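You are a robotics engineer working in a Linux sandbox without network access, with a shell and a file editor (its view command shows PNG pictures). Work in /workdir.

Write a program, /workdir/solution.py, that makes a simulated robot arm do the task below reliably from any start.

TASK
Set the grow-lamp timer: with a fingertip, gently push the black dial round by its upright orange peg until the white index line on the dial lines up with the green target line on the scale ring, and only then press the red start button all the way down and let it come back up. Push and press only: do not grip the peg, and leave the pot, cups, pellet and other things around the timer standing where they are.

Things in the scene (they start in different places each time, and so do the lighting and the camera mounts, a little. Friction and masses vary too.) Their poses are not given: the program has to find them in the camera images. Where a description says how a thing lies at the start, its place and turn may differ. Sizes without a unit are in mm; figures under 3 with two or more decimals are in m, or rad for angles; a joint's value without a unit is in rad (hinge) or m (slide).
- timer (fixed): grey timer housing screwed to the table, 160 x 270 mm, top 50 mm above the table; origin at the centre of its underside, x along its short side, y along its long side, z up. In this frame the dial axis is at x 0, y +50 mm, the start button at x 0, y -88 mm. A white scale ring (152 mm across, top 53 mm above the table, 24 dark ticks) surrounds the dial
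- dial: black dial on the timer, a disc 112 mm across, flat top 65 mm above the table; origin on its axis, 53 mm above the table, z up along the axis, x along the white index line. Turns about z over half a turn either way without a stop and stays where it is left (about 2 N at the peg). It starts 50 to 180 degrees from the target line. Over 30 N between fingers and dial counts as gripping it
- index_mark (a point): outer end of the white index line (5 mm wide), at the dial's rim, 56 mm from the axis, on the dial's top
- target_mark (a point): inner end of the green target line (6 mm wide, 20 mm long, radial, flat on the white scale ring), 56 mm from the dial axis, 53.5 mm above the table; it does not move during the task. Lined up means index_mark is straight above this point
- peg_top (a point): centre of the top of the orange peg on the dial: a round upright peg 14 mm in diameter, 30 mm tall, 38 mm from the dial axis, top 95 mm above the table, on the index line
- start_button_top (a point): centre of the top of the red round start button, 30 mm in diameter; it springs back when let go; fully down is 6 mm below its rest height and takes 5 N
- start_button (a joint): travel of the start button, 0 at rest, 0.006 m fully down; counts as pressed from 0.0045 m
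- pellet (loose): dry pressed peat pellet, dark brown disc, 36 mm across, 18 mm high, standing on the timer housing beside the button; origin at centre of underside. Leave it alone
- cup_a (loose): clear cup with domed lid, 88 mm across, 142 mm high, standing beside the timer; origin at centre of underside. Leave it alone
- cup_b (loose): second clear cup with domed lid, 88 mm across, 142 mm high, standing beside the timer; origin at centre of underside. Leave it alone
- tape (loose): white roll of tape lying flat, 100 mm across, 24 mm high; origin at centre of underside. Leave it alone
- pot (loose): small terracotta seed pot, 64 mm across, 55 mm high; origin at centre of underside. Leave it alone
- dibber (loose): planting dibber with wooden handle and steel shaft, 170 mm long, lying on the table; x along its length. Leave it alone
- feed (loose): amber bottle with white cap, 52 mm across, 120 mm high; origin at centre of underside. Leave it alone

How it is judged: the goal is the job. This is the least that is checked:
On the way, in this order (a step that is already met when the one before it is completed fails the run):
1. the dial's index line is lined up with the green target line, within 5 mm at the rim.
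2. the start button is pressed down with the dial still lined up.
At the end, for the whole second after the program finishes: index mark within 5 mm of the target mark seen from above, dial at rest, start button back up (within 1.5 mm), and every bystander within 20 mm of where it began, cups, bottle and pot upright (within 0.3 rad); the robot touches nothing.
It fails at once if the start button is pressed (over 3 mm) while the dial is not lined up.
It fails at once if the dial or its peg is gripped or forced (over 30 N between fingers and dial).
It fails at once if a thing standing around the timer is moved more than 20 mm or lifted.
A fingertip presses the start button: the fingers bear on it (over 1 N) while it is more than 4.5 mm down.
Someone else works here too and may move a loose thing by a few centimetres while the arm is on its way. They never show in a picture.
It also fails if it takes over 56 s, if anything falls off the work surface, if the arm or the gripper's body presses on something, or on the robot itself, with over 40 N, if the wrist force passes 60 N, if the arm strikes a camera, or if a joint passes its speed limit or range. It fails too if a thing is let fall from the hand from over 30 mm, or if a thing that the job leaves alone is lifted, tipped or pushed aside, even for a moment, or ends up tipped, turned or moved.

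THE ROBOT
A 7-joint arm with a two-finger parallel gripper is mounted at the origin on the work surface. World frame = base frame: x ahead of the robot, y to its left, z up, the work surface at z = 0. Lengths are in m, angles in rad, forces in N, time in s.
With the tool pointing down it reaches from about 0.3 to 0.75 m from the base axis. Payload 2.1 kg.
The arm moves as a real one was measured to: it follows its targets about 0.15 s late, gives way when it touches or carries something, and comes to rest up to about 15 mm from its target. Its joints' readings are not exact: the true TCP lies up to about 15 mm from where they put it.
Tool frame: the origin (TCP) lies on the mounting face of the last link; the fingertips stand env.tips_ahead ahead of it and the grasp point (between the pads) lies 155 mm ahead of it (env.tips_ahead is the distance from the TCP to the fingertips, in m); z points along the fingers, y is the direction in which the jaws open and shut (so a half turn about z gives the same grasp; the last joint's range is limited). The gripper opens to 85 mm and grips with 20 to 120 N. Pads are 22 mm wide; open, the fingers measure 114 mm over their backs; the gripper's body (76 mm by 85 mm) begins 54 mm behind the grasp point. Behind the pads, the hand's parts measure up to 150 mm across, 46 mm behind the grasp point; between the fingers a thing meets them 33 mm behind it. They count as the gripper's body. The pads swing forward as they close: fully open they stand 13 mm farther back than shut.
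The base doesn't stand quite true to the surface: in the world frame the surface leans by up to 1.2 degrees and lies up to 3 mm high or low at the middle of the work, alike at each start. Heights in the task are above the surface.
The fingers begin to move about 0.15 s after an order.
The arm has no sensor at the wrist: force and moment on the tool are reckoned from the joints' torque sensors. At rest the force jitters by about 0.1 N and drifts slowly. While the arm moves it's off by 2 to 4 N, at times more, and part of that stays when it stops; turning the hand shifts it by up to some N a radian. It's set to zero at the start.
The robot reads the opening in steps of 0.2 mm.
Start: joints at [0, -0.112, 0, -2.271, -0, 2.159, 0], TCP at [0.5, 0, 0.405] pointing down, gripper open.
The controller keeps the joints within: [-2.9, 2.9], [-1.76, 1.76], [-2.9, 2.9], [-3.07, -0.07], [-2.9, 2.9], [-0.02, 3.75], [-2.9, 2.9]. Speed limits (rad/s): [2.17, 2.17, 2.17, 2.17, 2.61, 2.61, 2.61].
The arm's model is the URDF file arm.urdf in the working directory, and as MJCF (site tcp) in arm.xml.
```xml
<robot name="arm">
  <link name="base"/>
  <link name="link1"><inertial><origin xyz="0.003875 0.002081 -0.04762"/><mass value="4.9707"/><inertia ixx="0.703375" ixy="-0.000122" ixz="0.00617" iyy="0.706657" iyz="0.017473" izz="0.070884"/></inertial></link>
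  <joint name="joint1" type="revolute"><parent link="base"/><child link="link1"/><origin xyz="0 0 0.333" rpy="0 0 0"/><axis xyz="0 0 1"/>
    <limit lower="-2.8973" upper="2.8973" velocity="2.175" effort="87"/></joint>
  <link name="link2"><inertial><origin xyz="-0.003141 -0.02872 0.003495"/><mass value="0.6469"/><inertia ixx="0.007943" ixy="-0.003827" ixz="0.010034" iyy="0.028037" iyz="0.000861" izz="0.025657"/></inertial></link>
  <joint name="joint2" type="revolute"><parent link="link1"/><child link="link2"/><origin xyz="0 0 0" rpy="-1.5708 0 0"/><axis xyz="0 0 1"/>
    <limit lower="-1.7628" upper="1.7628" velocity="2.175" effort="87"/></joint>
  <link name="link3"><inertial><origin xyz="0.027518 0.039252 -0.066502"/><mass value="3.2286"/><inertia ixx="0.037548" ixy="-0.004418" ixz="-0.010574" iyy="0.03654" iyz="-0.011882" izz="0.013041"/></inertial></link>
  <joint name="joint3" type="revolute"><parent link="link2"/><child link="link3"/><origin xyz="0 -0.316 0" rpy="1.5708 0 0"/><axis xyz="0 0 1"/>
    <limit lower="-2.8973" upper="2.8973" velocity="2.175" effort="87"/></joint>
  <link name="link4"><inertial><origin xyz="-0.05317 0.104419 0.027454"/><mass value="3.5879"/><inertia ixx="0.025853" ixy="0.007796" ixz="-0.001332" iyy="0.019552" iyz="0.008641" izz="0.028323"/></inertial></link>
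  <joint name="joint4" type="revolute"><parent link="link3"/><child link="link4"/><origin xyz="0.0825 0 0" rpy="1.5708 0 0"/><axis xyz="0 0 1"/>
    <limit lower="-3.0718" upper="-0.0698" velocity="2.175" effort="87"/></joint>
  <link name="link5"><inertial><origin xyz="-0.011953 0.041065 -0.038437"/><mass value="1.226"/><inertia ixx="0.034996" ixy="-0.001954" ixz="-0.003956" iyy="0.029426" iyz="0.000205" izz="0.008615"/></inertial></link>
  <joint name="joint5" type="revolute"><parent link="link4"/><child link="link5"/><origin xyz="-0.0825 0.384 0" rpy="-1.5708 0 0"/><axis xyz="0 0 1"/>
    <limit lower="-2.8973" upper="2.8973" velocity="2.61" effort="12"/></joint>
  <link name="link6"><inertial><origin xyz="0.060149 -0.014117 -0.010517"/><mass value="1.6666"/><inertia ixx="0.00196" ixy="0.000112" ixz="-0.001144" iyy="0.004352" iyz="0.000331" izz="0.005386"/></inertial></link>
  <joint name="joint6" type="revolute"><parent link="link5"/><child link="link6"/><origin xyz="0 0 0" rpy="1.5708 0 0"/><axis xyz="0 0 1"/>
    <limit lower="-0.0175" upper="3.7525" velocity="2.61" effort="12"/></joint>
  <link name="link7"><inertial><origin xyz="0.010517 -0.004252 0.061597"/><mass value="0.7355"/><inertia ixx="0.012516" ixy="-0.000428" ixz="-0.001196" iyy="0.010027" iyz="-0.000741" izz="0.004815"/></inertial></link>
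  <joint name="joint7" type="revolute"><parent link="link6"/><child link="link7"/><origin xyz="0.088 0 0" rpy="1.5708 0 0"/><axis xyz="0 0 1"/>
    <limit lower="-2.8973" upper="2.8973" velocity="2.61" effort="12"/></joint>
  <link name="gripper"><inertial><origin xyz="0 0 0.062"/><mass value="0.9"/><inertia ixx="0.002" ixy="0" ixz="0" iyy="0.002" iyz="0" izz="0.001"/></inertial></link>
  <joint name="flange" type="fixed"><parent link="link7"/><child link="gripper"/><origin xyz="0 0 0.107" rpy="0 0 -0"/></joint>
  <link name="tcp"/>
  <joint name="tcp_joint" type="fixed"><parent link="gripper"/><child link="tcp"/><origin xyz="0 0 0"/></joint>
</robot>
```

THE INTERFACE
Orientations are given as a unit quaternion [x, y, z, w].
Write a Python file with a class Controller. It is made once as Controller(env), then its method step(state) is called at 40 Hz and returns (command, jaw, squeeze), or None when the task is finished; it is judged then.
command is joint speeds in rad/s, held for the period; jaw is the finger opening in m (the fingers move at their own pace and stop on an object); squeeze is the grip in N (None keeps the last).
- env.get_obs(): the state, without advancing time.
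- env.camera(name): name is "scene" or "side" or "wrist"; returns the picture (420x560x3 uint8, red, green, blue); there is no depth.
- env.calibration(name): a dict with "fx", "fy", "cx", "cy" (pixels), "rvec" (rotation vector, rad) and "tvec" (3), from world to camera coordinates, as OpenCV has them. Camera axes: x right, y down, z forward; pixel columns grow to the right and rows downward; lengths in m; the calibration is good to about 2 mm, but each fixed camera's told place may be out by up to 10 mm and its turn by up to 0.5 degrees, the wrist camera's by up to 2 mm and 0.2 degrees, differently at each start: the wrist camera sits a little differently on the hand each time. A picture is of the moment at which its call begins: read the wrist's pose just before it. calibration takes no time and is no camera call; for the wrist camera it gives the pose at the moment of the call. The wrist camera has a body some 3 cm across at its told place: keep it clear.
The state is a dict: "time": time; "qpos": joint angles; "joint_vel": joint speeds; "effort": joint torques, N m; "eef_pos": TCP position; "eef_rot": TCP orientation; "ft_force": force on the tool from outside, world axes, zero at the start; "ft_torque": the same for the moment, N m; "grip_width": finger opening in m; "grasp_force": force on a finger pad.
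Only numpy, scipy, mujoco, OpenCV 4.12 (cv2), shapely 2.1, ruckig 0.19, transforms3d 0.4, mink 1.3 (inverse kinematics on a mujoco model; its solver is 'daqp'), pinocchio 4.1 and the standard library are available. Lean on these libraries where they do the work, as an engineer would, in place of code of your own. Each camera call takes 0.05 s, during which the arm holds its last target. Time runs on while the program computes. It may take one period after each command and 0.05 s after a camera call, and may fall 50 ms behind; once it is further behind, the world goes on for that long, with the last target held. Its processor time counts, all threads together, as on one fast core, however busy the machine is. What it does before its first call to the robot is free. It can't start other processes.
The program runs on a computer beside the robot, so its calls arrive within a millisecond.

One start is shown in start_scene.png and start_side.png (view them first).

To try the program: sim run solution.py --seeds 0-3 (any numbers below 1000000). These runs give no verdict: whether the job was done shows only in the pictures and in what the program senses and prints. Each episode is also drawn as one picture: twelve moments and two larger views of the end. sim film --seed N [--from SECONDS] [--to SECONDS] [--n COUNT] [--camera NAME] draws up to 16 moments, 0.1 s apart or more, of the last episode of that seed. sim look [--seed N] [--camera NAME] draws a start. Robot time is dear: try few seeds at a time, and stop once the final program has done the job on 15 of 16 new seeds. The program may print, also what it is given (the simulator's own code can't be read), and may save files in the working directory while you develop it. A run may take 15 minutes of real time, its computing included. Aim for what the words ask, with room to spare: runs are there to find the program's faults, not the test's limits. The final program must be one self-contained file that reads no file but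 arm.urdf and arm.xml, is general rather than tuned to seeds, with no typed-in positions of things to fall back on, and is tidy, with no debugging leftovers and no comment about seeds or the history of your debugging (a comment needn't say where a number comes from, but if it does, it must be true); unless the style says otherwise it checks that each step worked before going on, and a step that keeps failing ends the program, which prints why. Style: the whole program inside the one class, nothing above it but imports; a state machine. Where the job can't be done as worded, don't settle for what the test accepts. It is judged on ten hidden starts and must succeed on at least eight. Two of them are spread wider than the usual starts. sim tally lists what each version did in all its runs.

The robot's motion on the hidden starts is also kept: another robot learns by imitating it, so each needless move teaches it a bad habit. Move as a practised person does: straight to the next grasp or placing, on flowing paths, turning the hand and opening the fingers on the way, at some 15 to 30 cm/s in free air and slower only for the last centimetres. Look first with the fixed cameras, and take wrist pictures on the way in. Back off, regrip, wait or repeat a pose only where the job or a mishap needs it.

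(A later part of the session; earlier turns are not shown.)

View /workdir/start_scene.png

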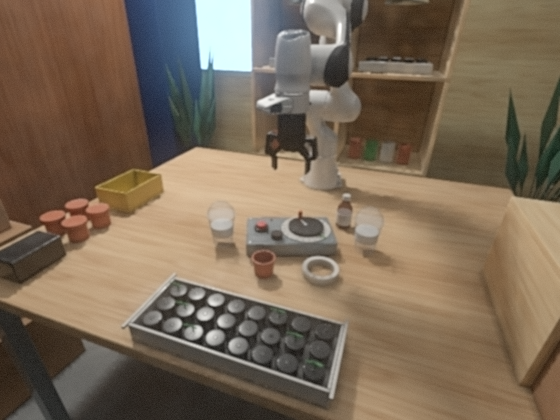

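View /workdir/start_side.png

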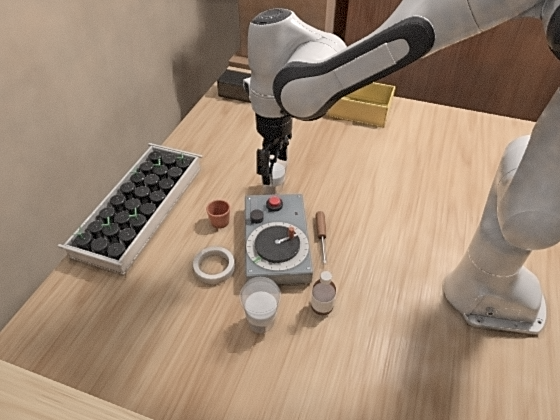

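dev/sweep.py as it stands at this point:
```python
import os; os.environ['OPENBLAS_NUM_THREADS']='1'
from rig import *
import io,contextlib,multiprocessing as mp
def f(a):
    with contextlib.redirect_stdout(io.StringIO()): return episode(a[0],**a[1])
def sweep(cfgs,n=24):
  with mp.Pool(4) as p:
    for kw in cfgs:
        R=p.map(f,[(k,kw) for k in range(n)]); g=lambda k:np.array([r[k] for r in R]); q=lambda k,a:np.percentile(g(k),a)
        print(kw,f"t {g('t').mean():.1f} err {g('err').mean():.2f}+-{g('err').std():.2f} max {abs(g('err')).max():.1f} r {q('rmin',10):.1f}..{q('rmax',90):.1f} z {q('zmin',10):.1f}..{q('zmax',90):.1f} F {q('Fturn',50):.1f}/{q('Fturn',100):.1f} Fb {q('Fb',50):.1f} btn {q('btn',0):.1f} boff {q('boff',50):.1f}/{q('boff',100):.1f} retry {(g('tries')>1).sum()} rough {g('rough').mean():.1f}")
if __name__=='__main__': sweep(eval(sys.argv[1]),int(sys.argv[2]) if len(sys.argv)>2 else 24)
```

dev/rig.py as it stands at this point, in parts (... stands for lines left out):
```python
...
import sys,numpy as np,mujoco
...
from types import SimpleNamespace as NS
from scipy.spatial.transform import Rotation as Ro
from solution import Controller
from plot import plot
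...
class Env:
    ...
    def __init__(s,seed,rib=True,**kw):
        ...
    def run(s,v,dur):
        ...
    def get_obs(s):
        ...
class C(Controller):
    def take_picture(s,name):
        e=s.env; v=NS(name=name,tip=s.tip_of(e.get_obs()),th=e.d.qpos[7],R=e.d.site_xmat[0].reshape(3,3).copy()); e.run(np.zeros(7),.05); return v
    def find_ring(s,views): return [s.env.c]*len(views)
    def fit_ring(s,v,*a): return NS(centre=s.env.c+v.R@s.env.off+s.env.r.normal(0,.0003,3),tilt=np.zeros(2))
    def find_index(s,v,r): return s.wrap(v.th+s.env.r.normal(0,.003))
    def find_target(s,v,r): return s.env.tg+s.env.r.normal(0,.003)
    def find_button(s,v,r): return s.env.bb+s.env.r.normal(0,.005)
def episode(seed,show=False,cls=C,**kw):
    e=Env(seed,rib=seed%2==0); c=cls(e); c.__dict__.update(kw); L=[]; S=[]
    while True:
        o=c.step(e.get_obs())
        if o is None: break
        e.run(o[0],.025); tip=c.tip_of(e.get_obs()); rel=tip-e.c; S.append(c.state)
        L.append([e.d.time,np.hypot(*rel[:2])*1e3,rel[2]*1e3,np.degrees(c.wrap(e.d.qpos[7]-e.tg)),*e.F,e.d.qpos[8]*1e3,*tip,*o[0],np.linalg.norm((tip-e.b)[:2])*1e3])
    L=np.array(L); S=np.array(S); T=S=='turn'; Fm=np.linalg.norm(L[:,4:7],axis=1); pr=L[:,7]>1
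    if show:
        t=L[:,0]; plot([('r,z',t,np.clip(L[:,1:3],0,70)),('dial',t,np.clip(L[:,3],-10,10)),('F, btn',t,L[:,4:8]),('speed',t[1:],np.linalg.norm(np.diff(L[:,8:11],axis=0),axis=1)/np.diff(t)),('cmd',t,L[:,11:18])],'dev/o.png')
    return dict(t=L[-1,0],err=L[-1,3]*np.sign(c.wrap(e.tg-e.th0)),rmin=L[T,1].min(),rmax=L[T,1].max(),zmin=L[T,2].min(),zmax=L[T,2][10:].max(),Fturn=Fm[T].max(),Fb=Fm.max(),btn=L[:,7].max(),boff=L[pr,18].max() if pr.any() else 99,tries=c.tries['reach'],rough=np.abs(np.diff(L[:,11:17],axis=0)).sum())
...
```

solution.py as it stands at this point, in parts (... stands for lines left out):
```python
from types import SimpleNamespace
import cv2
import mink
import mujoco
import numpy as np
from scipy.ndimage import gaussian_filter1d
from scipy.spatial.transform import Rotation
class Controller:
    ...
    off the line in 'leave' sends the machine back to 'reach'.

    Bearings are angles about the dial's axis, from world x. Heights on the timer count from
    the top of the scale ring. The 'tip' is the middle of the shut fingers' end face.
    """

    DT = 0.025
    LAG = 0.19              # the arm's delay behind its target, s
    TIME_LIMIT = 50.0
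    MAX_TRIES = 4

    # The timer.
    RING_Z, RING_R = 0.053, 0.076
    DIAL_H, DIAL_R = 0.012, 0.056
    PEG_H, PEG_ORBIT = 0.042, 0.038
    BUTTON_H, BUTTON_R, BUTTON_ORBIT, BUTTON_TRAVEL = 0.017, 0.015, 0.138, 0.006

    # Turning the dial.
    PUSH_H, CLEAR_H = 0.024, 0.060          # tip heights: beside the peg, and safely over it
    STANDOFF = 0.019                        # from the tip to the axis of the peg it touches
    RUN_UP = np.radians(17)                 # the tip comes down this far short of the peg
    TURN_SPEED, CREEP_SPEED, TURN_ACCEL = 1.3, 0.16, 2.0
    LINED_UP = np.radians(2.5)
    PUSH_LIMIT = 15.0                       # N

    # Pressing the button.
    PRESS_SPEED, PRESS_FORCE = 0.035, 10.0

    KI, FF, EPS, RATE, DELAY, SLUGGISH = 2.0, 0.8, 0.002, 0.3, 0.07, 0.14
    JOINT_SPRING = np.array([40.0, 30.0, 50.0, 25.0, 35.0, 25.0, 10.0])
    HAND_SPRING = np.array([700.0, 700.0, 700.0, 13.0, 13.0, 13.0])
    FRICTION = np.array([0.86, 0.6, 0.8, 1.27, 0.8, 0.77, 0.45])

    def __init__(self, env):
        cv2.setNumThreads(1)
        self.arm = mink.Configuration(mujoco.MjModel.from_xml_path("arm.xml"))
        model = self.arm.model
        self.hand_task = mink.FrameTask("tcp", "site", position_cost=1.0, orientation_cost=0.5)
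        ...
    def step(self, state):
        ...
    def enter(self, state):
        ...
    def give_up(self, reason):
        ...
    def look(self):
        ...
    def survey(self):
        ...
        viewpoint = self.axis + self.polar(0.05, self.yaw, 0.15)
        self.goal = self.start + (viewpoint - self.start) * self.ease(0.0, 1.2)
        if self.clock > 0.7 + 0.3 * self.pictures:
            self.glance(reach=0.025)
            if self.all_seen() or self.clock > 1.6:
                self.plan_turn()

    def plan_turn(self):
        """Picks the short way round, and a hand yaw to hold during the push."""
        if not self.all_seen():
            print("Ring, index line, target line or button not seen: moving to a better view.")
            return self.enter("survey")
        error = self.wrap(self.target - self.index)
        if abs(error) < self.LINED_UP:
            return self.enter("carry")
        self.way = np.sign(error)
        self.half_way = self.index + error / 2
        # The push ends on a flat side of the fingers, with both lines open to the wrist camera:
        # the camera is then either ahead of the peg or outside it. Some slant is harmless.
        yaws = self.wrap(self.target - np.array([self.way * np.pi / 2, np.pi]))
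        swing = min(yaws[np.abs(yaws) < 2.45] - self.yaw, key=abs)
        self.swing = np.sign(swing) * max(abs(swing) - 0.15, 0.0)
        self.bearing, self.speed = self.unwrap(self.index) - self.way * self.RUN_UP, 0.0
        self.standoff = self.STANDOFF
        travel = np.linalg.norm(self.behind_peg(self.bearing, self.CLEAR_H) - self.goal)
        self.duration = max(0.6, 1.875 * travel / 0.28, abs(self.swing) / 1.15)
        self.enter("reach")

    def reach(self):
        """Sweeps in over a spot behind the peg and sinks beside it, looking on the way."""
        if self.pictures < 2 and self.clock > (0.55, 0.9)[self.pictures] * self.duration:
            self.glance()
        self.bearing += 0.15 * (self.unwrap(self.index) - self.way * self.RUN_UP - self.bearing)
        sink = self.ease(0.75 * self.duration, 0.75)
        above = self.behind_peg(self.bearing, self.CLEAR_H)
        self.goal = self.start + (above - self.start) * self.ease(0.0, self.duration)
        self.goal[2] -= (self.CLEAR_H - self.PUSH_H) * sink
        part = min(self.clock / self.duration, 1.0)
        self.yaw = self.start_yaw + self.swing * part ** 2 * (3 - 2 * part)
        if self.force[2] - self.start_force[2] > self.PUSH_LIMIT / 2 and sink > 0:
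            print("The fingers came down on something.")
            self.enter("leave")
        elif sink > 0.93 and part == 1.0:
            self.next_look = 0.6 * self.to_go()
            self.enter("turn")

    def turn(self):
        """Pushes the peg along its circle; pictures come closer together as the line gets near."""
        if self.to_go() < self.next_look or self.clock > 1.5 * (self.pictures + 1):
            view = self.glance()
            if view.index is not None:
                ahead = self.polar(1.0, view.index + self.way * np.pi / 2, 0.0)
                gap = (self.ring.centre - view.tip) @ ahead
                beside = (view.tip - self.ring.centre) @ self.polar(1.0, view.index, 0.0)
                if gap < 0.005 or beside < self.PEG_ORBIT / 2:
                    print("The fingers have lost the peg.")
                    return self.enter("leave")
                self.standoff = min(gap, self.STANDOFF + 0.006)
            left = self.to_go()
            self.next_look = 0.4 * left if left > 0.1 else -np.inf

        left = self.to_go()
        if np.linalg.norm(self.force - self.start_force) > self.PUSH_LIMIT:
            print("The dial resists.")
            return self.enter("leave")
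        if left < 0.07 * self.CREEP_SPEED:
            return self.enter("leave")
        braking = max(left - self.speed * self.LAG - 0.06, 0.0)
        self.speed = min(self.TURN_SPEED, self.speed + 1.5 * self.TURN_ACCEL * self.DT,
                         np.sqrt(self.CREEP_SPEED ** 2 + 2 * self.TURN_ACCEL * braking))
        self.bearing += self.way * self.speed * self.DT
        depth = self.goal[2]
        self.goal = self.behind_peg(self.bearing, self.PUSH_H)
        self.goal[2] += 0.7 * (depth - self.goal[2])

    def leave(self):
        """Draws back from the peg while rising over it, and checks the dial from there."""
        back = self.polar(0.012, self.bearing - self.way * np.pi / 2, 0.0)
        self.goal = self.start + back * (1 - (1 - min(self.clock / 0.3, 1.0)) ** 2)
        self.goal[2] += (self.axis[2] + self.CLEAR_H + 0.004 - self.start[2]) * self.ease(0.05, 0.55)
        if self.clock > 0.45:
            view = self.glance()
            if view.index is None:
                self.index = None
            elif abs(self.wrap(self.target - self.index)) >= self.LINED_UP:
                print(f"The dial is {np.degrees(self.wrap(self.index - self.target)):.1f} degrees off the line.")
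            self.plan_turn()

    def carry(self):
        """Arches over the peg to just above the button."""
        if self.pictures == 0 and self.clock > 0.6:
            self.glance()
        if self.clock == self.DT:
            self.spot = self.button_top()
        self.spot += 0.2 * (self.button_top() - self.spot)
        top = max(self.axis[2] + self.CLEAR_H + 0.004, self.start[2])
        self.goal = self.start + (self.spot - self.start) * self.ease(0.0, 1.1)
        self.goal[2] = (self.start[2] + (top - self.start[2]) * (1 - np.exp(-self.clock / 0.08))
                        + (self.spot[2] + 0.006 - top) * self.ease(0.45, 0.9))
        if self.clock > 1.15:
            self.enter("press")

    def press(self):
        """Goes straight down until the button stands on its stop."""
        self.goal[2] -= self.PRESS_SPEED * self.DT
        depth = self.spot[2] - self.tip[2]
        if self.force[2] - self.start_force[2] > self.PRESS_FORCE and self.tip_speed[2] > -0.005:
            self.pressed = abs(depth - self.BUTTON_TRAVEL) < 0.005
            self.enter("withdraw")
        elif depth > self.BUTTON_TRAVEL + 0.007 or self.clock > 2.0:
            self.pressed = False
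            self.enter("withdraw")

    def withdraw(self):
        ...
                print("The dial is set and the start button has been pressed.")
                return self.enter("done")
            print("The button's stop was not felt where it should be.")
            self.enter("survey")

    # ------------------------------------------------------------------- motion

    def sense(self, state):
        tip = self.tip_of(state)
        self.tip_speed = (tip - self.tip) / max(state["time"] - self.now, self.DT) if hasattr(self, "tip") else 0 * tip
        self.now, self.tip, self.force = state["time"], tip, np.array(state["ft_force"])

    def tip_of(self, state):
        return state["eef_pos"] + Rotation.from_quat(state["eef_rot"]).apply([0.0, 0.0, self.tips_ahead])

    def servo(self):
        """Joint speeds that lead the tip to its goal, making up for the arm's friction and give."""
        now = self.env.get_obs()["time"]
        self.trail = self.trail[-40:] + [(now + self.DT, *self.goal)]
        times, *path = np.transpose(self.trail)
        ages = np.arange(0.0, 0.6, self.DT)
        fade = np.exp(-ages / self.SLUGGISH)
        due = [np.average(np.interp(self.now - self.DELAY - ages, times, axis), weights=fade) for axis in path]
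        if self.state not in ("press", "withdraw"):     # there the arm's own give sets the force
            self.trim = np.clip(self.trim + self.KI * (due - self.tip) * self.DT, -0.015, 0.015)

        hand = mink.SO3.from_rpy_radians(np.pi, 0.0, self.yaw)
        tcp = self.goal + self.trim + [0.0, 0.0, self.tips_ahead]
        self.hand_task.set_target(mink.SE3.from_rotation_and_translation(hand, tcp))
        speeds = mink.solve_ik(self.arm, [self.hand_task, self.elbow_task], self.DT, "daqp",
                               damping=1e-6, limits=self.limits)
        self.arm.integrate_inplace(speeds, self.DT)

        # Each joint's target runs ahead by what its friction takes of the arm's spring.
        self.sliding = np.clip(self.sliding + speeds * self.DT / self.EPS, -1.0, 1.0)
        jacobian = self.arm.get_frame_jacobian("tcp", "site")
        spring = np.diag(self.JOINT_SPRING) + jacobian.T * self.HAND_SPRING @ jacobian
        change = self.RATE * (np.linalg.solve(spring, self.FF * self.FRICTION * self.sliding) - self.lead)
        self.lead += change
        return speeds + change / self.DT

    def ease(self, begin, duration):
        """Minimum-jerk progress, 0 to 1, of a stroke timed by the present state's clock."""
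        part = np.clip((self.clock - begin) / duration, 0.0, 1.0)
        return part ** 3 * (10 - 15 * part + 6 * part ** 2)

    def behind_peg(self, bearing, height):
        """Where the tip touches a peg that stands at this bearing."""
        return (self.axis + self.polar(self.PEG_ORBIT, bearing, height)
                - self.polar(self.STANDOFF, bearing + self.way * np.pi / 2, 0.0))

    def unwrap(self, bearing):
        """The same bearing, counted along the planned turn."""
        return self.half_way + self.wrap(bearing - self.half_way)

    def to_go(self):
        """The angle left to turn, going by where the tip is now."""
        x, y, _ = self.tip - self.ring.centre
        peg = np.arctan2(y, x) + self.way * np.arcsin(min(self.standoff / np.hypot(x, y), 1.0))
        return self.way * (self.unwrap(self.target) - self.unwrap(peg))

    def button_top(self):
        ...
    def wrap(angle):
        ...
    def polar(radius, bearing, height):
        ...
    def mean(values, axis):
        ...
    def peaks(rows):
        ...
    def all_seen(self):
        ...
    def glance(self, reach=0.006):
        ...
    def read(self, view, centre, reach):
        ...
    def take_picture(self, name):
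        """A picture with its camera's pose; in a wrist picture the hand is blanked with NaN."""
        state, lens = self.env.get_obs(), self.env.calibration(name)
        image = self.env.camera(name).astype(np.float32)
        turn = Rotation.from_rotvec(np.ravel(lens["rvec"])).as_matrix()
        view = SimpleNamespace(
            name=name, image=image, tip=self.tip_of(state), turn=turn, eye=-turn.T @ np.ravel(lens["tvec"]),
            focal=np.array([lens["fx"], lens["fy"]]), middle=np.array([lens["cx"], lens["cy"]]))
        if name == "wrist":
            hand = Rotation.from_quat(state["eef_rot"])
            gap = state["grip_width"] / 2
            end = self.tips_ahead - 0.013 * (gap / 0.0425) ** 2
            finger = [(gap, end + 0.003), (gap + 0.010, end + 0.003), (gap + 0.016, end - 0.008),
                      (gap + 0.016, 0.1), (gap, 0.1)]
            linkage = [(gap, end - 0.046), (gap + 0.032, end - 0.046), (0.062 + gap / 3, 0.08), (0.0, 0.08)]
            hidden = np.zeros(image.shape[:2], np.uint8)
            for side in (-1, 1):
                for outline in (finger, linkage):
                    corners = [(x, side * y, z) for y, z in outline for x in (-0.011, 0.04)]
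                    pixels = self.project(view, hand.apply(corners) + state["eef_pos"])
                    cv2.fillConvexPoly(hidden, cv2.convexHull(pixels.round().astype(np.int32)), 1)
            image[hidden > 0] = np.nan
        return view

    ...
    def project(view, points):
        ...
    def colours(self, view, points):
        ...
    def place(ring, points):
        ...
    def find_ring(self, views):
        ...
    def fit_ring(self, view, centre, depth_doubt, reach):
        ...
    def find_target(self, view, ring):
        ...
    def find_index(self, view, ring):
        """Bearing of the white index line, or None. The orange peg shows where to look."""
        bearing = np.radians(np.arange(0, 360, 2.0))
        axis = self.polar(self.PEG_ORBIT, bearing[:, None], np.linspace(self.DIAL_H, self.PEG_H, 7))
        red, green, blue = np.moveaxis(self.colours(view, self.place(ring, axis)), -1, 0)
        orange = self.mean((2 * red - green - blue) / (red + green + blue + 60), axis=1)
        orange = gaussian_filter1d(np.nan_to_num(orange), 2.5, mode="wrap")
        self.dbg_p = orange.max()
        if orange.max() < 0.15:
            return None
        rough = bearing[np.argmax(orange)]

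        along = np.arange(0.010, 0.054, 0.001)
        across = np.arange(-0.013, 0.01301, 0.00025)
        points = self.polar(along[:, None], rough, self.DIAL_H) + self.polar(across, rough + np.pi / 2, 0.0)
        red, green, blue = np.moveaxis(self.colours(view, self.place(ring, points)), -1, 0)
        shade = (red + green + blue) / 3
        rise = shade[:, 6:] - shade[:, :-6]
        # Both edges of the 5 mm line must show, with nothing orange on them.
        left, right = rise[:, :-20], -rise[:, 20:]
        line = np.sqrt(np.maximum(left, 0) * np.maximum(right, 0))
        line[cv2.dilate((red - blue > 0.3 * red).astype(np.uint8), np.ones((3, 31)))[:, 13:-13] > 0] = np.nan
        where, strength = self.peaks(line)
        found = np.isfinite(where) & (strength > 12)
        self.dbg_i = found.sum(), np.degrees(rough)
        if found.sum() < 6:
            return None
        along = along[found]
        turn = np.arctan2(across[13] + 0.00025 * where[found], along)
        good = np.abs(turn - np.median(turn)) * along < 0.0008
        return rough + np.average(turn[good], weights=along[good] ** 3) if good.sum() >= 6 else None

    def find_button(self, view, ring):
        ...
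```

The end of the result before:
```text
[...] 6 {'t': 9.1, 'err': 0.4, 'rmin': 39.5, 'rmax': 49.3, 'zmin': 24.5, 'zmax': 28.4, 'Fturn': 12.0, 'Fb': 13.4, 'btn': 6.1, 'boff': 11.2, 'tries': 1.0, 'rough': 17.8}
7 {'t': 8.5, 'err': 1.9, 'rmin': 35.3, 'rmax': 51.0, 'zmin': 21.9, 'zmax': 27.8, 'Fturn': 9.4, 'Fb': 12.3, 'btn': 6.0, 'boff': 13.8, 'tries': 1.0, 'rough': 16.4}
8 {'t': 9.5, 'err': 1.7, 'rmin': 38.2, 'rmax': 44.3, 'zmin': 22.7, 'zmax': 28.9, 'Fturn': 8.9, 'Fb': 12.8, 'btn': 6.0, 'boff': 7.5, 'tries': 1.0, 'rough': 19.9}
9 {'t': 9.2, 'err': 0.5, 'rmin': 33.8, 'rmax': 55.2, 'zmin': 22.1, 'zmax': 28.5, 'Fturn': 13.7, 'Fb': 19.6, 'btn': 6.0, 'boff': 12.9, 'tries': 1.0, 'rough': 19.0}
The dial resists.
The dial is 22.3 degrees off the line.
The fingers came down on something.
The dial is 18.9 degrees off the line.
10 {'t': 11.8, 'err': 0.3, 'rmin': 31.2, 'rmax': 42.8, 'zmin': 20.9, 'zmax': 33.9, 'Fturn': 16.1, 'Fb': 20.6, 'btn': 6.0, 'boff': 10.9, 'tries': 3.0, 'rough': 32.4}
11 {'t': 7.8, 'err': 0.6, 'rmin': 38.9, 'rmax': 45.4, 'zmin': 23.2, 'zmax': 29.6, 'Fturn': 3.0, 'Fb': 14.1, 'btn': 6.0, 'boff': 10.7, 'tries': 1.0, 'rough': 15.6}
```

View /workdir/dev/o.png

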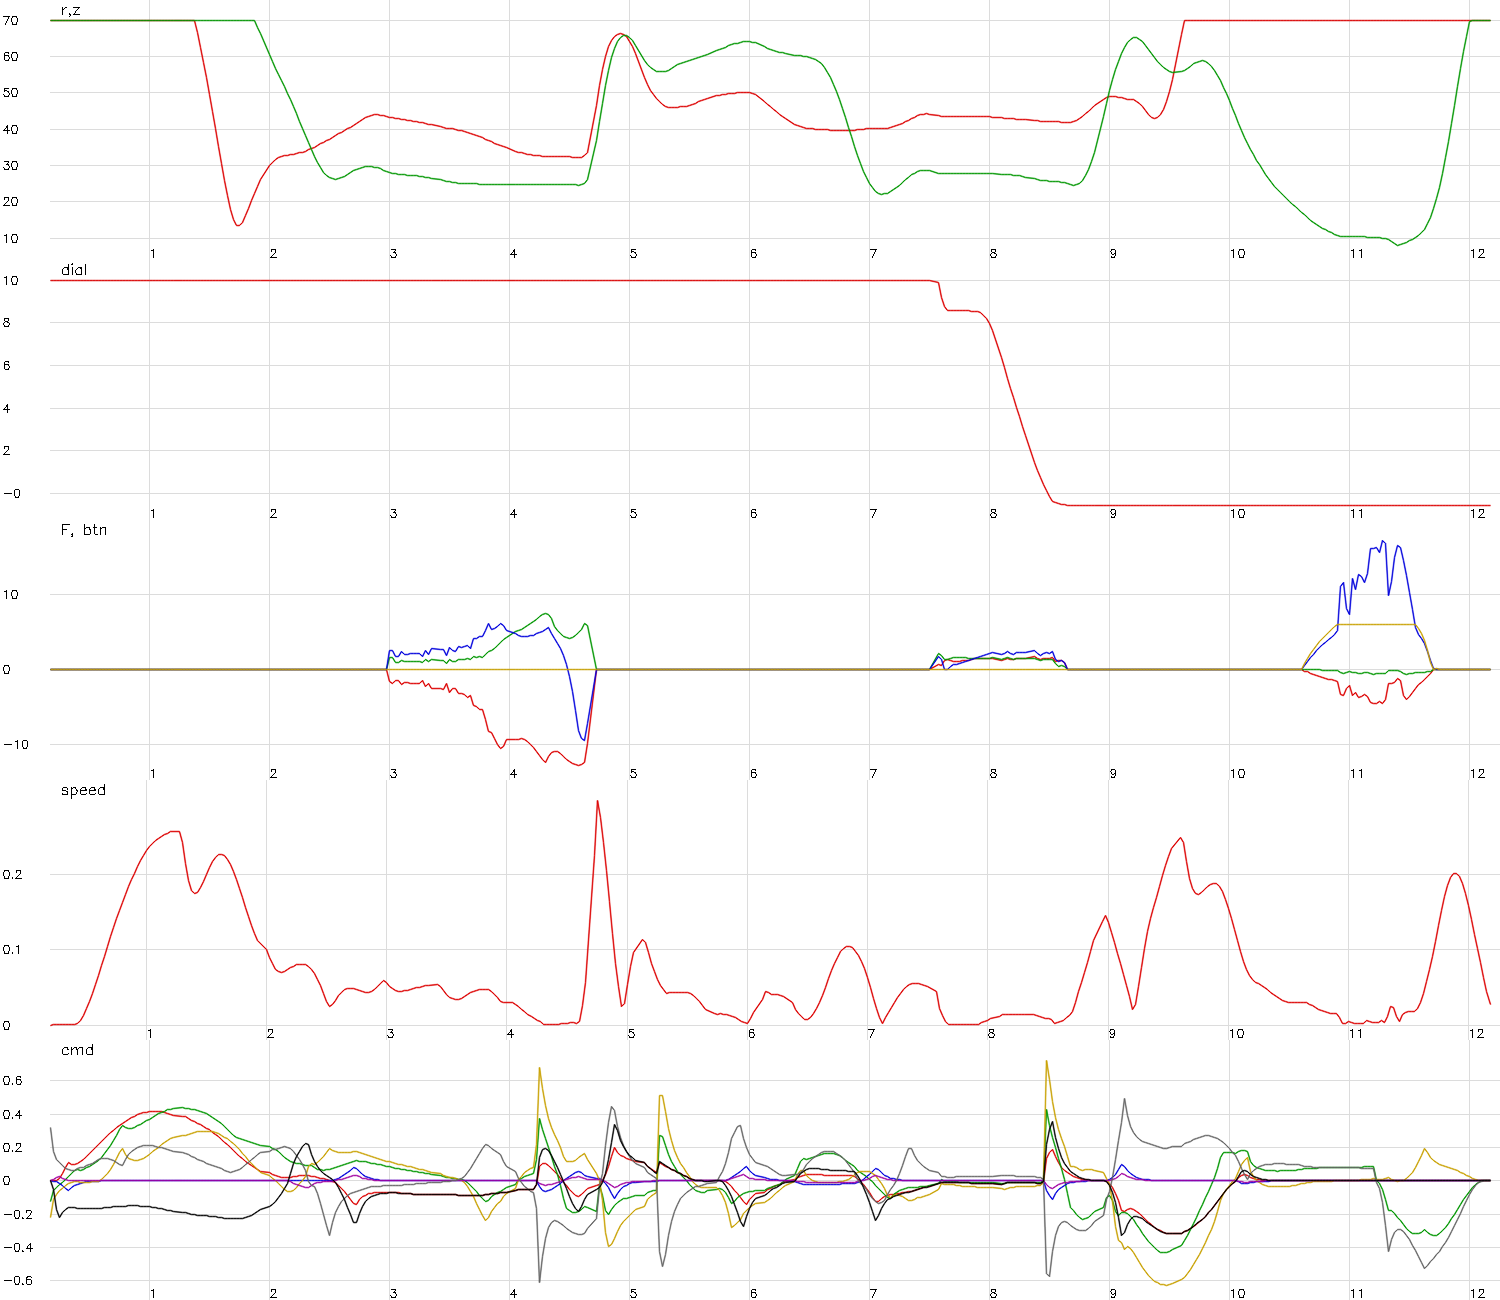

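```bash
cd /workdir && python - <<'E'
s=open('solution.py').read()
def sub(a,b,new):
    global s
    i=s.index(a); j=s.index(b,i); s=s[:i]+new+s[j:]
sub('    def plan_turn','    def press(self)','''    def plan_turn(self):
        """Picks the short way round, and the flat side of the fingers that will do the pushing."""
        if not self.all_seen():
            print("Ring, index line, target line or button not seen: moving to a better view.")
            return self.enter("survey")
        error = self.wrap(self.target - self.index)
        if abs(error) < self.LINED_UP:
            return self.enter("carry")
        self.way = np.sign(error)
        self.half_way = self.index + error / 2
        self.bearing, self.speed = self.index - self.way * self.RUN_UP, 0.0
        self.standoff = self.STANDOFF

        # The hand turns with the dial. Of its two sides, take the one that the last joint's
        # range allows, or else the one that is the least turn away.
        def cost(offset):
            yaws = np.array([self.bearing, self.index + error]) + offset
            return abs(yaws[0] - self.yaw) + 100 * np.abs(yaws - self.within_range(yaws)).max()

        self.yaw_offset = min(np.pi / 2 + np.pi * np.arange(-3, 3), key=cost)
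        spot, yaw = self.behind_peg(self.CLEAR_H)
        self.duration = max(0.6, np.linalg.norm(spot - self.goal) / 0.15, abs(yaw - self.yaw) / 1.3)
        self.enter("reach")

    def reach(self):
        """Sweeps in over a spot behind the peg and sinks beside it, looking on the way."""
        if self.pictures < 2 and self.clock > (0.5, 0.9)[self.pictures] * self.duration:
            self.glance()
        self.bearing += 0.15 * (self.unwrap(self.index) - self.way * self.RUN_UP - self.bearing)
        spot, yaw = self.behind_peg(self.CLEAR_H)
        sink = self.ease(self.duration - 0.35, 0.75)
        self.goal = self.start + (spot - self.start) * self.ease(0.0, self.duration)
        self.goal[2] -= (self.CLEAR_H - self.PUSH_H) * sink
        part = min(self.clock / self.duration, 1.0)
        self.yaw = self.start_yaw + (yaw - self.start_yaw) * part ** 2 * (3 - 2 * part)
        if self.force[2] - self.start_force[2] > self.PUSH_LIMIT / 2 and sink > 0:
            print("The fingers came down on something.")
            self.enter("leave")
        elif sink > 0.85:
            self.next_look = 0.6 * self.to_go()
            self.enter("turn")

    def turn(self):
        """Pushes the peg along its circle; pictures come closer together as the line gets near."""
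        if self.to_go() < self.next_look or self.clock > 1.5 * (self.pictures + 1):
            view = self.glance()
            if view.index is not None:
                peg = self.place(self.ring, self.polar(self.PEG_ORBIT, view.index, self.PUSH_H))
                gap = (peg - view.tip) @ self.pushing_side(view.hand)
                if not 0.008 < gap < 0.04:
                    print("The fingers have lost the peg.")
                    return self.enter("leave")
                self.standoff = min(gap, self.STANDOFF + 0.004)
            left = self.to_go()
            self.next_look = 0.35 * left if left > 0.2 else -np.inf

        left = self.to_go()
        if np.linalg.norm(self.force - self.start_force) > self.PUSH_LIMIT:
            print("The dial resists.")
            return self.enter("leave")
        if left < self.COAST:
            return self.enter("leave")
        braking = max(left - self.speed * (self.DELAY + self.SLUGGISH) - 0.06, 0.0)
        self.speed = min(self.TURN_SPEED, self.speed + 1.5 * self.TURN_ACCEL * self.DT,
                         np.sqrt(self.CREEP_SPEED ** 2 + 2 * self.TURN_ACCEL * braking))
        self.bearing += self.way * self.speed * self.DT
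        height = self.goal[2]
        self.goal, self.yaw = self.behind_peg(self.PUSH_H)
        self.goal[2] += 0.7 * (height - self.goal[2])

    def leave(self):
        """Draws back from the peg while rising over it."""
        back = -0.010 * self.pushing_side(self.hand)
        self.goal = self.start + back * (1 - (1 - min(self.clock / 0.3, 1.0)) ** 2)
        self.goal[2] = self.start[2] + (self.axis[2] + self.CLEAR_H - self.start[2]) * self.ease(0.05, 0.55)
        if self.clock > 0.4:
            self.enter("carry" if abs(self.to_go()) < self.LINED_UP else "survey")

    def carry(self):
        """Arches over the peg to the button, checking on the way that the dial is on the line."""
        if self.clock == self.DT:
            self.spot, self.checked = self.button_top(), False
        if not self.checked and self.clock > 0.55 + 0.2 * self.pictures:
            self.checked = self.glance().index is not None
            if self.checked and abs(self.wrap(self.target - self.index)) >= self.LINED_UP:
                print(f"The dial is {np.degrees(self.wrap(self.index - self.target)):.1f} degrees off the line.")
                return self.plan_turn()
            if not self.checked and self.pictures == 3:
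                self.index = None
                return self.plan_turn()
        self.spot += 0.2 * (self.button_top() - self.spot)
        top = max(self.axis[2] + self.CLEAR_H, self.start[2])
        self.goal = self.start + (self.spot - self.start) * self.ease(0.0, 1.15)
        self.goal[2] = (top + (self.start[2] - top) * np.exp(-self.clock / 0.06)
                        + (self.spot[2] + 0.004 - top) * self.ease(0.55, 0.95))
        if self.clock > 1.3:
            self.enter("press")

''')
sub('    def sense(','    def servo(','''    def sense(self, state):
        self.now, self.force = state["time"], np.array(state["ft_force"])
        self.hand, self.tip = self.pose_of(state)

    def pose_of(self, state):
        """The hand's orientation and the tip's position."""
        hand = Rotation.from_quat(state["eef_rot"])
        return hand, state["eef_pos"] + hand.apply([0.0, 0.0, self.tips_ahead])

''')
sub('        if self.state not in ("press"','        hand = mink','''        error = due - self.tip
        if self.state in ("press", "withdraw"):     # here the arm's own give sets the force
            error *= self.tip[2] > self.spot[2]
        self.trim = np.clip(self.trim + self.KI * error * self.DT, -0.015, 0.015)

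''')
sub('        change = self.RATE','        self.lead +=','''        damper = np.diag(self.JOINT_DAMPER) + jacobian.T * self.HAND_DAMPER @ jacobian
        lead = np.linalg.solve(spring, self.FF * self.FRICTION * self.sliding + self.DF * damper @ speeds)
        change = self.RATE * (lead - self.DF * self.SLUGGISH * speeds - self.lead)
''')
sub('    def behind_peg','    def unwrap','''    def within_range(self, yaw):
        """The nearest hand yaw that the last joint allows over the dial."""
        middle = np.arctan2(self.axis[1], self.axis[0])
        return np.clip(yaw, middle - 2.7, middle + 2.7)

    def pushing_side(self, hand):
        """The level normal of the fingers' pushing side, for a hand orientation."""
        normal = hand.apply([self.way * np.sin(self.yaw_offset), 0.0, 0.0]) * [1, 1, 0]
        return normal / np.linalg.norm(normal)

    def behind_peg(self, height):
        """Tip position and hand yaw for touching a peg that stands at the present bearing."""
        yaw = self.within_range(self.bearing + self.yaw_offset)
        normal = self.pushing_side(Rotation.from_euler("z", yaw))
        return self.axis + self.polar(self.PUSH_ORBIT, self.bearing, height) - self.STANDOFF * normal, yaw

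''')
sub('        x, y, _ = self.tip','        return self.way * (self.unwrap','''        normal = self.pushing_side(self.hand)
        ahead = ((self.tip - self.ring.centre) @ normal + self.standoff) / self.PEG_ORBIT
        peg = np.arctan2(normal[1], normal[0]) - self.way * np.arccos(np.clip(ahead, -1.0, 1.0))
''')
s=s.replace("        view = SimpleNamespace(\n            name=name, image=image, tip=self.tip_of(state), turn","        hand, tip = self.pose_of(state)\n        view = SimpleNamespace(\n            name=name, image=image, hand=hand, tip=tip, turn").replace('''            hand = Rotation.from_quat(state["eef_rot"])
            gap''','            gap')
s=s.replace('''    FRICTION =''','''    JOINT_DAMPER = np.array([5.3, 7.6, 4.7, 5.0, 3.0, 1.4, 1.2])
    HAND_DAMPER = np.array([37.0, 37.0, 37.0, 2.0, 2.0, 2.0])
    DF, COAST, PUSH_ORBIT = 1.0, 0.02, 0.040
    FRICTION =''').replace('STANDOFF = 0.019 ','STANDOFF = 0.018 ').replace('TURN_ACCEL = 1.3,','TURN_ACCEL = 1.2,').replace('''    LAG = 0.19              # the arm's delay behind its target, s
''','')
s=s.replace(" and self.tip_speed[2] > -0.005:",":")
open('solution.py','w').write(s)
s=open('dev/rig.py').read().replace("tip=s.tip_of(e.get_obs())","tip=s.pose_of(e.get_obs())[1],hand=s.pose_of(e.get_obs())[0]").replace("c.tip_of(e.get_obs())","c.pose_of(e.get_obs())[1]")
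open('dev/rig.py','w').write(s)
E
python dev/sweep.py "[dict(KI=k,DF=f) for f in (0,1) for k in (1,2,3)]+[dict(EPS=.005),dict(FF=.6),dict(FF=1),dict(DELAY=.05),dict(DELAY=.09),dict(DELAY=.11)]"; python dev/rig.py 1 | grep -v "is set"
```

View /workdir/dev/o.png

```text
{'KI': 1, 'DF': 0} t 9.1 err 0.09+-0.33 max 0.6 r 37.0..47.6 z 22.4..30.7 F 3.6/4.9 Fb 16.3 btn 6.0 boff 4.1/7.9 retry 0 rough 21.6
{'KI': 2, 'DF': 0} t 8.9 err 0.16+-0.54 max 1.2 r 35.7..47.5 z 21.7..32.2 F 3.6/5.7 Fb 14.3 btn 6.0 boff 3.2/8.7 retry 0 rough 22.8
{'KI': 3, 'DF': 0} t 8.9 err 0.52+-0.73 max 1.8 r 36.2..47.9 z 21.5..31.8 F 3.9/5.3 Fb 18.3 btn 6.0 boff 2.2/7.3 retry 0 rough 24.2
{'KI': 1, 'DF': 1} t 8.7 err 0.37+-0.36 max 0.9 r 40.8..48.3 z 19.6..26.8 F 3.4/5.1 Fb 16.7 btn 6.0 boff 2.5/5.7 retry 0 rough 20.2
{'KI': 2, 'DF': 1} t 8.6 err 0.13+-0.55 max 1.4 r 40.0..48.1 z 19.9..27.1 F 3.4/5.5 Fb 14.9 btn 6.0 boff 2.7/4.6 retry 0 rough 21.2
{'KI': 3, 'DF': 1} t 8.6 err 0.16+-0.46 max 1.0 r 38.7..48.0 z 19.5..29.5 F 3.7/5.1 Fb 15.4 btn 6.0 boff 4.3/8.6 retry 0 rough 22.9
{'EPS': 0.005} t 8.5 err 0.22+-0.51 max 1.3 r 40.0..48.2 z 19.6..27.1 F 3.4/5.5 Fb 15.3 btn 6.0 boff 2.8/4.1 retry 0 rough 18.0
{'FF': 0.6} t 8.4 err 0.48+-0.66 max 2.3 r 40.4..49.0 z 19.7..27.3 F 3.5/5.6 Fb 17.2 btn 6.0 boff 2.5/4.0 retry 0 rough 17.7
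{'FF': 1} t 8.8 err 0.02+-0.52 max 0.9 r 40.1..47.8 z 20.2..27.1 F 3.4/4.6 Fb 14.6 btn 6.0 boff 2.9/4.8 retry 0 rough 25.1
{'DELAY': 0.05} t 8.5 err 0.05+-0.54 max 1.2 r 39.8..48.7 z 18.5..26.2 F 3.6/5.5 Fb 14.9 btn 6.0 boff 2.9/4.9 retry 0 rough 21.7
{'DELAY': 0.09} t 8.7 err 0.28+-0.52 max 1.4 r 40.3..47.8 z 21.3..29.3 F 3.5/5.0 Fb 15.2 btn 6.0 boff 3.3/6.1 retry 0 rough 21.1
{'DELAY': 0.11} t 8.6 err 0.32+-0.47 max 1.0 r 38.5..47.9 z 21.6..31.6 F 3.8/5.4 Fb 15.1 btn 6.0 boff 4.3/8.5 retry 0 rough 20.3
0 {'t': 9.2, 'err': -0.7, 'rmin': 39.7, 'rmax': 45.9, 'zmin': 23.1, 'zmax': 26.7, 'Fturn': 4.0, 'Fb': 9.7, 'btn': 6.0, 'boff': 2.5, 'tries': 1.0, 'rough': 22.8}
1 {'t': 9.0, 'err': -0.5, 'rmin': 44.5, 'rmax': 47.5, 'zmin': 20.8, 'zmax': 25.0, 'Fturn': 3.6, 'Fb': 23.6, 'btn': 6.1, 'boff': 2.1, 'tries': 1.0, 'rough': 23.1}
2 {'t': 9.2, 'err': 0.4, 'rmin': 40.7, 'rmax': 44.0, 'zmin': 20.4, 'zmax': 24.1, 'Fturn': 3.3, 'Fb': 13.9, 'btn': 6.0, 'boff': 1.5, 'tries': 1.0, 'rough': 22.6}
3 {'t': 7.3, 'err': -0.1, 'rmin': 43.6, 'rmax': 46.9, 'zmin': 21.6, 'zmax': 25.2, 'Fturn': 2.8, 'Fb': 15.4, 'btn': 6.0, 'boff': 4.2, 'tries': 1.0, 'rough': 21.6}
4 {'t': 9.6, 'err': -0.5, 'rmin': 41.8, 'rmax': 44.1, 'zmin': 18.8, 'zmax': 23.6, 'Fturn': 3.4, 'Fb': 13.0, 'btn': 6.0, 'boff': 3.0, 'tries': 1.0, 'rough': 22.6}
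5 {'t': 8.5, 'err': 1.1, 'rmin': 43.1, 'rmax': 45.8, 'zmin': 21.2, 'zmax': 25.2, 'Fturn': 2.9, 'Fb': 12.8, 'btn': 6.0, 'boff': 2.1, 'tries': 1.0, 'rough': 20.6}
6 {'t': 8.5, 'err': 0.5, 'rmin': 42.4, 'rmax': 49.3, 'zmin': 24.4, 'zmax': 26.0, 'Fturn': 3.4, 'Fb': 14.8, 'btn': 6.0, 'boff': 2.8, 'tries': 1.0, 'rough': 17.6}
7 {'t': 7.9, 'err': 0.5, 'rmin': 39.3, 'rmax': 45.0, 'zmin': 19.7, 'zmax': 24.2, 'Fturn': 3.0, 'Fb': 13.3, 'btn': 6.0, 'boff': 2.2, 'tries': 1.0, 'rough': 19.5}
8 {'t': 10.0, 'err': -0.2, 'rmin': 43.7, 'rmax': 47.0, 'zmin': 20.5, 'zmax': 25.4, 'Fturn': 3.4, 'Fb': 17.9, 'btn': 6.0, 'boff': 1.4, 'tries': 1.0, 'rough': 23.7}
9 {'t': 9.3, 'err': -0.2, 'rmin': 43.0, 'rmax': 46.9, 'zmin': 21.3, 'zmax': 24.5, 'Fturn': 5.5, 'Fb': 19.7, 'btn': 6.0, 'boff': 2.3, 'tries': 1.0, 'rough': 23.1}
10 {'t': 8.0, 'err': 0.4, 'rmin': 42.7, 'rmax': 47.4, 'zmin': 21.5, 'zmax': 25.4, 'Fturn': 3.9, 'Fb': 13.2, 'btn': 6.0, 'boff': 3.5, 'tries': 1.0, 'rough': 22.3}
11 {'t': 7.1, 'err': 1.4, 'rmin': 41.0, 'rmax': 46.6, 'zmin': 21.4, 'zmax': 25.1, 'Fturn': 2.7, 'Fb': 13.0, 'btn': 6.0, 'boff': 1.5, 'tries': 1.0, 'rough': 17.2}
```

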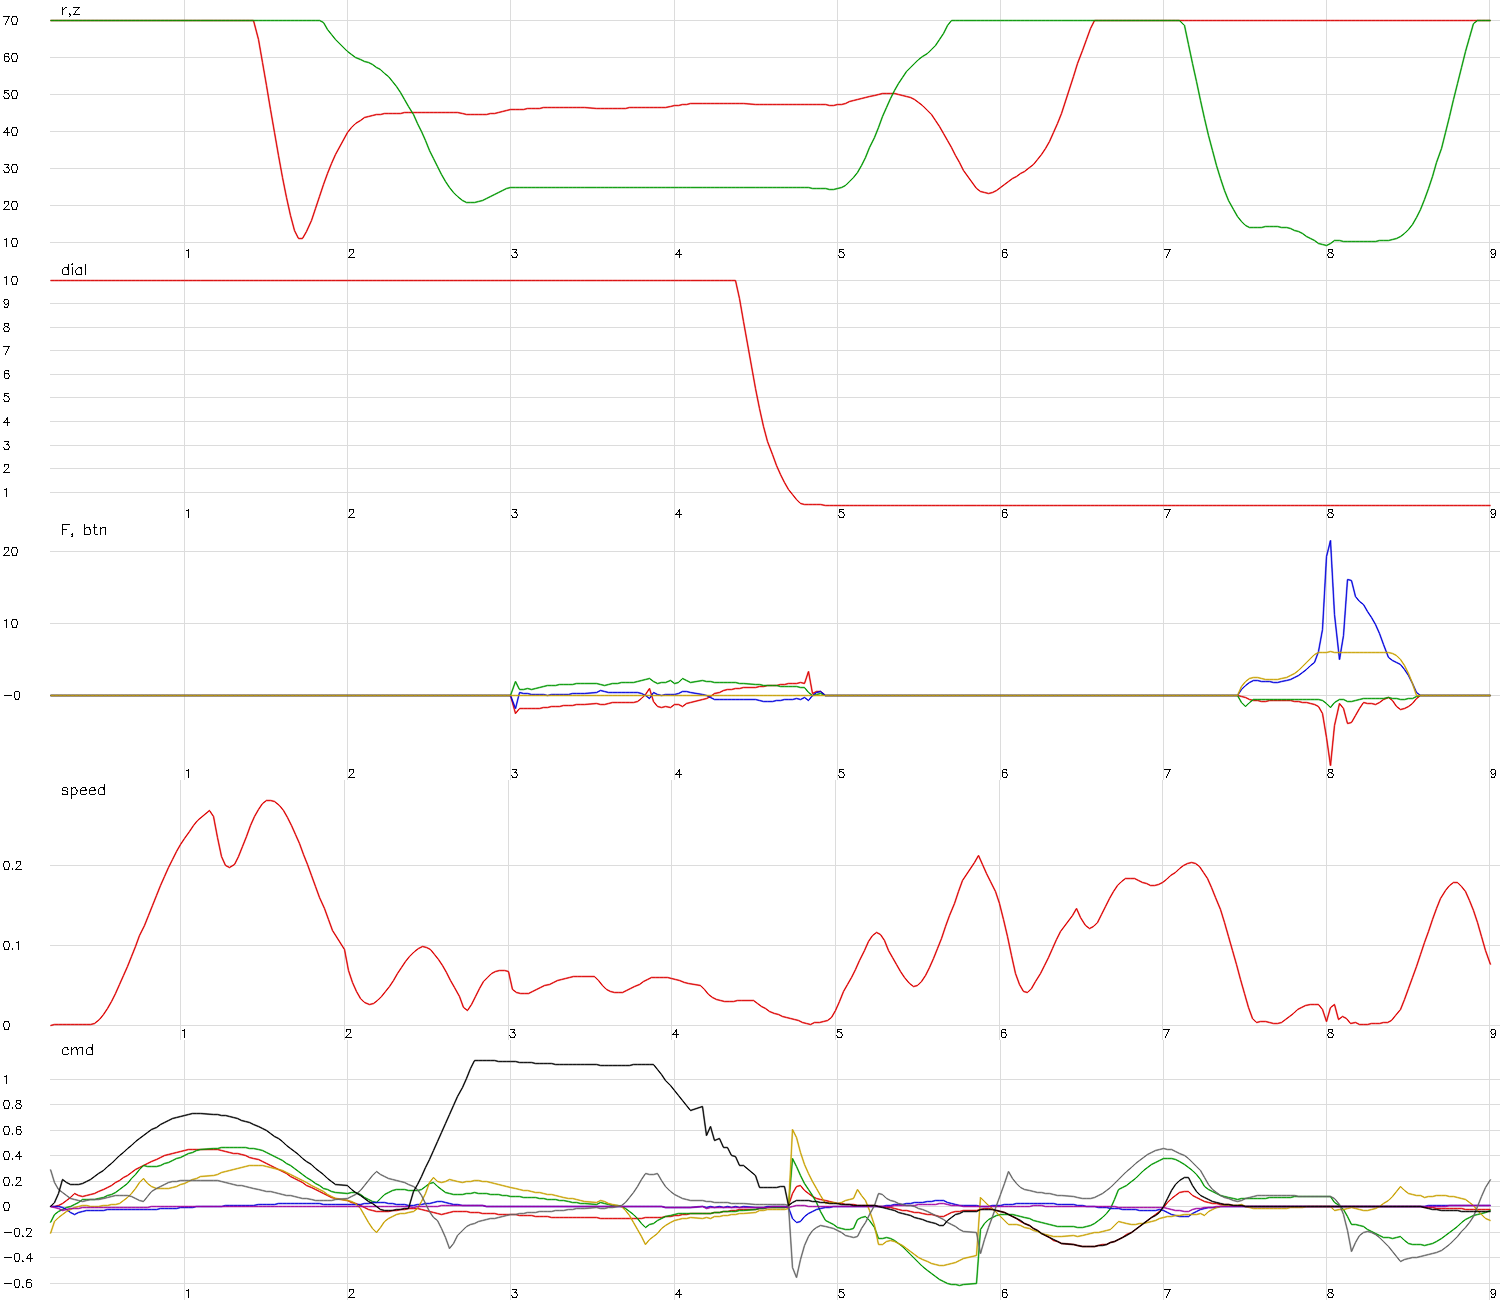

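```bash
cd /workdir && python - <<'E'
s=open('solution.py').read()
def rep(a,b):
    global s
    assert a in s,a
    s=s.replace(a,b)
rep('''self.enter("carry" if abs(self.to_go()) < self.LINED_UP else "survey")''','''self.enter("carry" if self.arrived else "survey")''')
rep('''        if left < self.COAST:
''','''        if left < self.COAST:
            self.arrived = True
''')
rep("        self.standoff = self.STANDOFF\n","        self.standoff, self.arrived = self.STANDOFF, False\n")
rep("self.ease(self.duration - 0.35, 0.75)","self.ease(0.68 * self.duration, 0.32 * self.duration + 0.4)")
rep("KI, FF, EPS, RATE, DELAY, SLUGGISH = 2.0, 0.8, 0.002, 0.3, 0.07, 0.14","KI, FF, EPS, RATE, DELAY, SLUGGISH = 1.6, 0.85, 0.004, 0.3, 0.075, 0.14")
rep('''        if orange.max() < 0.15:
            return None
        rough = bearing[np.argmax(orange)]
''','''        if self.state == "turn":
            rough = self.target - self.way * self.to_go()
        elif orange.max() > 0.15:
            rough = bearing[np.argmax(orange)]
        else:
            return None
''')
open('solution.py','w').write(s)
E
cat > dev/logged.py <<'E'
import sys,os,pickle,time,numpy as np
sys.path.insert(0,'/workdir')
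import solution
class Tap:
    def __init__(s,e): s.e=e; s.tips_ahead=e.tips_ahead; s.pics=[]
    def get_obs(s): return s.e.get_obs()
    def calibration(s,n): return s.e.calibration(n)
    def camera(s,n):
        st,c=s.e.get_obs(),s.e.calibration(n); im=s.e.camera(n); s.pics.append([n,st,c,im]); return im
class Controller(solution.Controller):
    def __init__(s,env):
        s.L=[]; s.R=[]; s.notes=[]; super().__init__(Tap(env))
    def enter(s,st):
        s.notes.append(f'{st}@{s.now:.2f}'); super().enter(st)
    def read(s,view,centre,reach):
        pre=s.target-s.way*s.to_go() if s.state=='turn' else None
        v=super().read(view,centre,reach)
        s.R.append(dict(state=s.state,prior=centre.copy(),pred=pre,ring=None if s.ring is None else s.ring.centre.copy(),index=v.index,target=s.target,button=s.button,tip=v.tip,reach=reach)); return v
    def step(s,st):
        o=super().step(st)
        s.L.append(dict(st=st,state=s.state,goal=s.goal.copy(),yaw=s.yaw,tip=s.tip,cmd=np.zeros(7) if o is None else o[0],axis=None if s.axis is None else s.axis.copy(),trim=s.trim.copy(),spot=getattr(s,'spot',np.full(3,np.nan)).copy()))
        if o is None:
            s.env.camera('wrist')
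            os.makedirs('dev/runs',exist_ok=True); n=len(os.listdir('dev/runs')); pickle.dump((s.L,s.R,s.env.pics),open(f'dev/runs/{n}.pkl','wb'))
            print('log',n,' '.join(s.notes))
            D=lambda a:'   -  ' if a is None else f'{np.degrees(s.wrap(a)):6.1f}'
            if os.path.exists('dev/verbose'):
              for r,p in zip(s.R,s.env.pics): print(f"{p[1]['time']:.2f} {r['state']:6}",None if r['ring'] is None else (r['ring']*1e3).round(1),'pred',D(r['pred']),'I',D(r['index']),'T',D(r['target']),'B',D(r['button']))
            else: print('start',D(s.R[2]['index']),'target',D(s.target),'final error',D(s.index-s.target))
        return o
E
touch dev/verbose; python dev/sweep.py "[{}]" && sim run dev/logged.py --seeds 0-1
```

```text
{} t 8.1 err 0.18+-0.57 max 1.1 r 40.4..48.1 z 20.7..27.7 F 3.3/5.1 Fb 15.4 btn 6.0 boff 2.3/4.5 retry 0 rough 16.8
seed 0: ran (10.35 s)
  peaks (forces smoothed over 0.04 s; joint_speed as a share of its limit): {'wrist_N': 17.34, 'joint_speed': 0.68}
  printed:
    The dial resists.
    The dial is set and the start button has been pressed.
    log 0 look@0.00 reach@0.00 turn@1.55 leave@4.75 survey@5.15 carry@5.85 press@7.28 withdraw@8.00 done@9.00
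    0.00 look   [533.5  10.1  53.7] pred    -   I    -   T   -2.7 B    -  
    0.05 look   [541.1  22.4  51.1] pred    -   I  153.5 T   -2.2 B -121.5
    0.10 look   [555.3   7.8  57.4] pred    -   I  154.4 T   -0.6 B -119.3
    0.70 reach  [554.8   8.3  57.1] pred    -   I  154.4 T   -0.6 B -119.2
    1.20 reach  [553.3   9.6  57.2] pred    -   I    -   T   -0.6 B -118.8
    2.95 turn   [555.7  11.2  57.3] pred  103.0 I  106.8 T   -0.6 B -119.9
    4.00 turn   [557.2   8.1  56.6] pred   36.7 I   41.8 T   -0.6 B -118.6
    4.45 turn   [556.6   6.6  56.1] pred   12.5 I   14.5 T   -0.6 B -118.6
    4.62 turn   [556.2   6.2  55.9] pred    4.0 I    4.0 T   -0.6 B -118.6
    5.85 survey [556.    5.5  56.1] pred    -   I   -0.0 T   -0.7 B -118.6
    6.45 carry  [554.5   5.4  56. ] pred    -   I    0.5 T   -0.7 B -120.3
seed 1: ran (10.45 s)
  peaks (forces smoothed over 0.04 s; joint_speed as a share of its limit): {'wrist_N': 14.08, 'joint_speed': 0.73}
  printed:
    The dial is set and the start button has been pressed.
    log 1 look@0.00 reach@0.00 turn@2.27 leave@5.65 carry@6.05 press@7.42 withdraw@8.10 done@9.10
    0.00 look   [538.7  50.7  51.3] pred    -   I -150.1 T   53.3 B  -64.4
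    0.05 look   [522.3  49.6  52. ] pred    -   I -145.1 T   53.3 B  -70.0
    0.10 look   [532.   41.8  56.9] pred    -   I -145.4 T   55.4 B  -70.5
    1.12 reach  [532.3  42.6  56.4] pred    -   I -145.3 T   55.4 B  -69.9
    1.93 reach  [531.8  44.8  56.2] pred    -   I    -   T   55.5 B  -69.4
    3.70 turn   [532.9  46.9  57.1] pred  162.6 I  166.7 T   55.5 B  -70.4
    4.75 turn   [534.2  46.2  57.2] pred   94.0 I   95.9 T   55.5 B  -68.9
    5.22 turn   [534.2  45.3  56.8] pred   69.7 I   69.8 T   55.5 B  -68.9
    5.47 turn   [534.2  45.   56.8] pred   60.4 I   60.5 T   55.5 B  -68.9
    6.60 carry  [533.7  43.8  56.7] pred    -   I   54.7 T   55.5 B  -68.9
seed 0 drawn, picture: /workdir/pics/film_5_0.png
seed 1 drawn, picture: /workdir/pics/film_5_1.png
2 run
```

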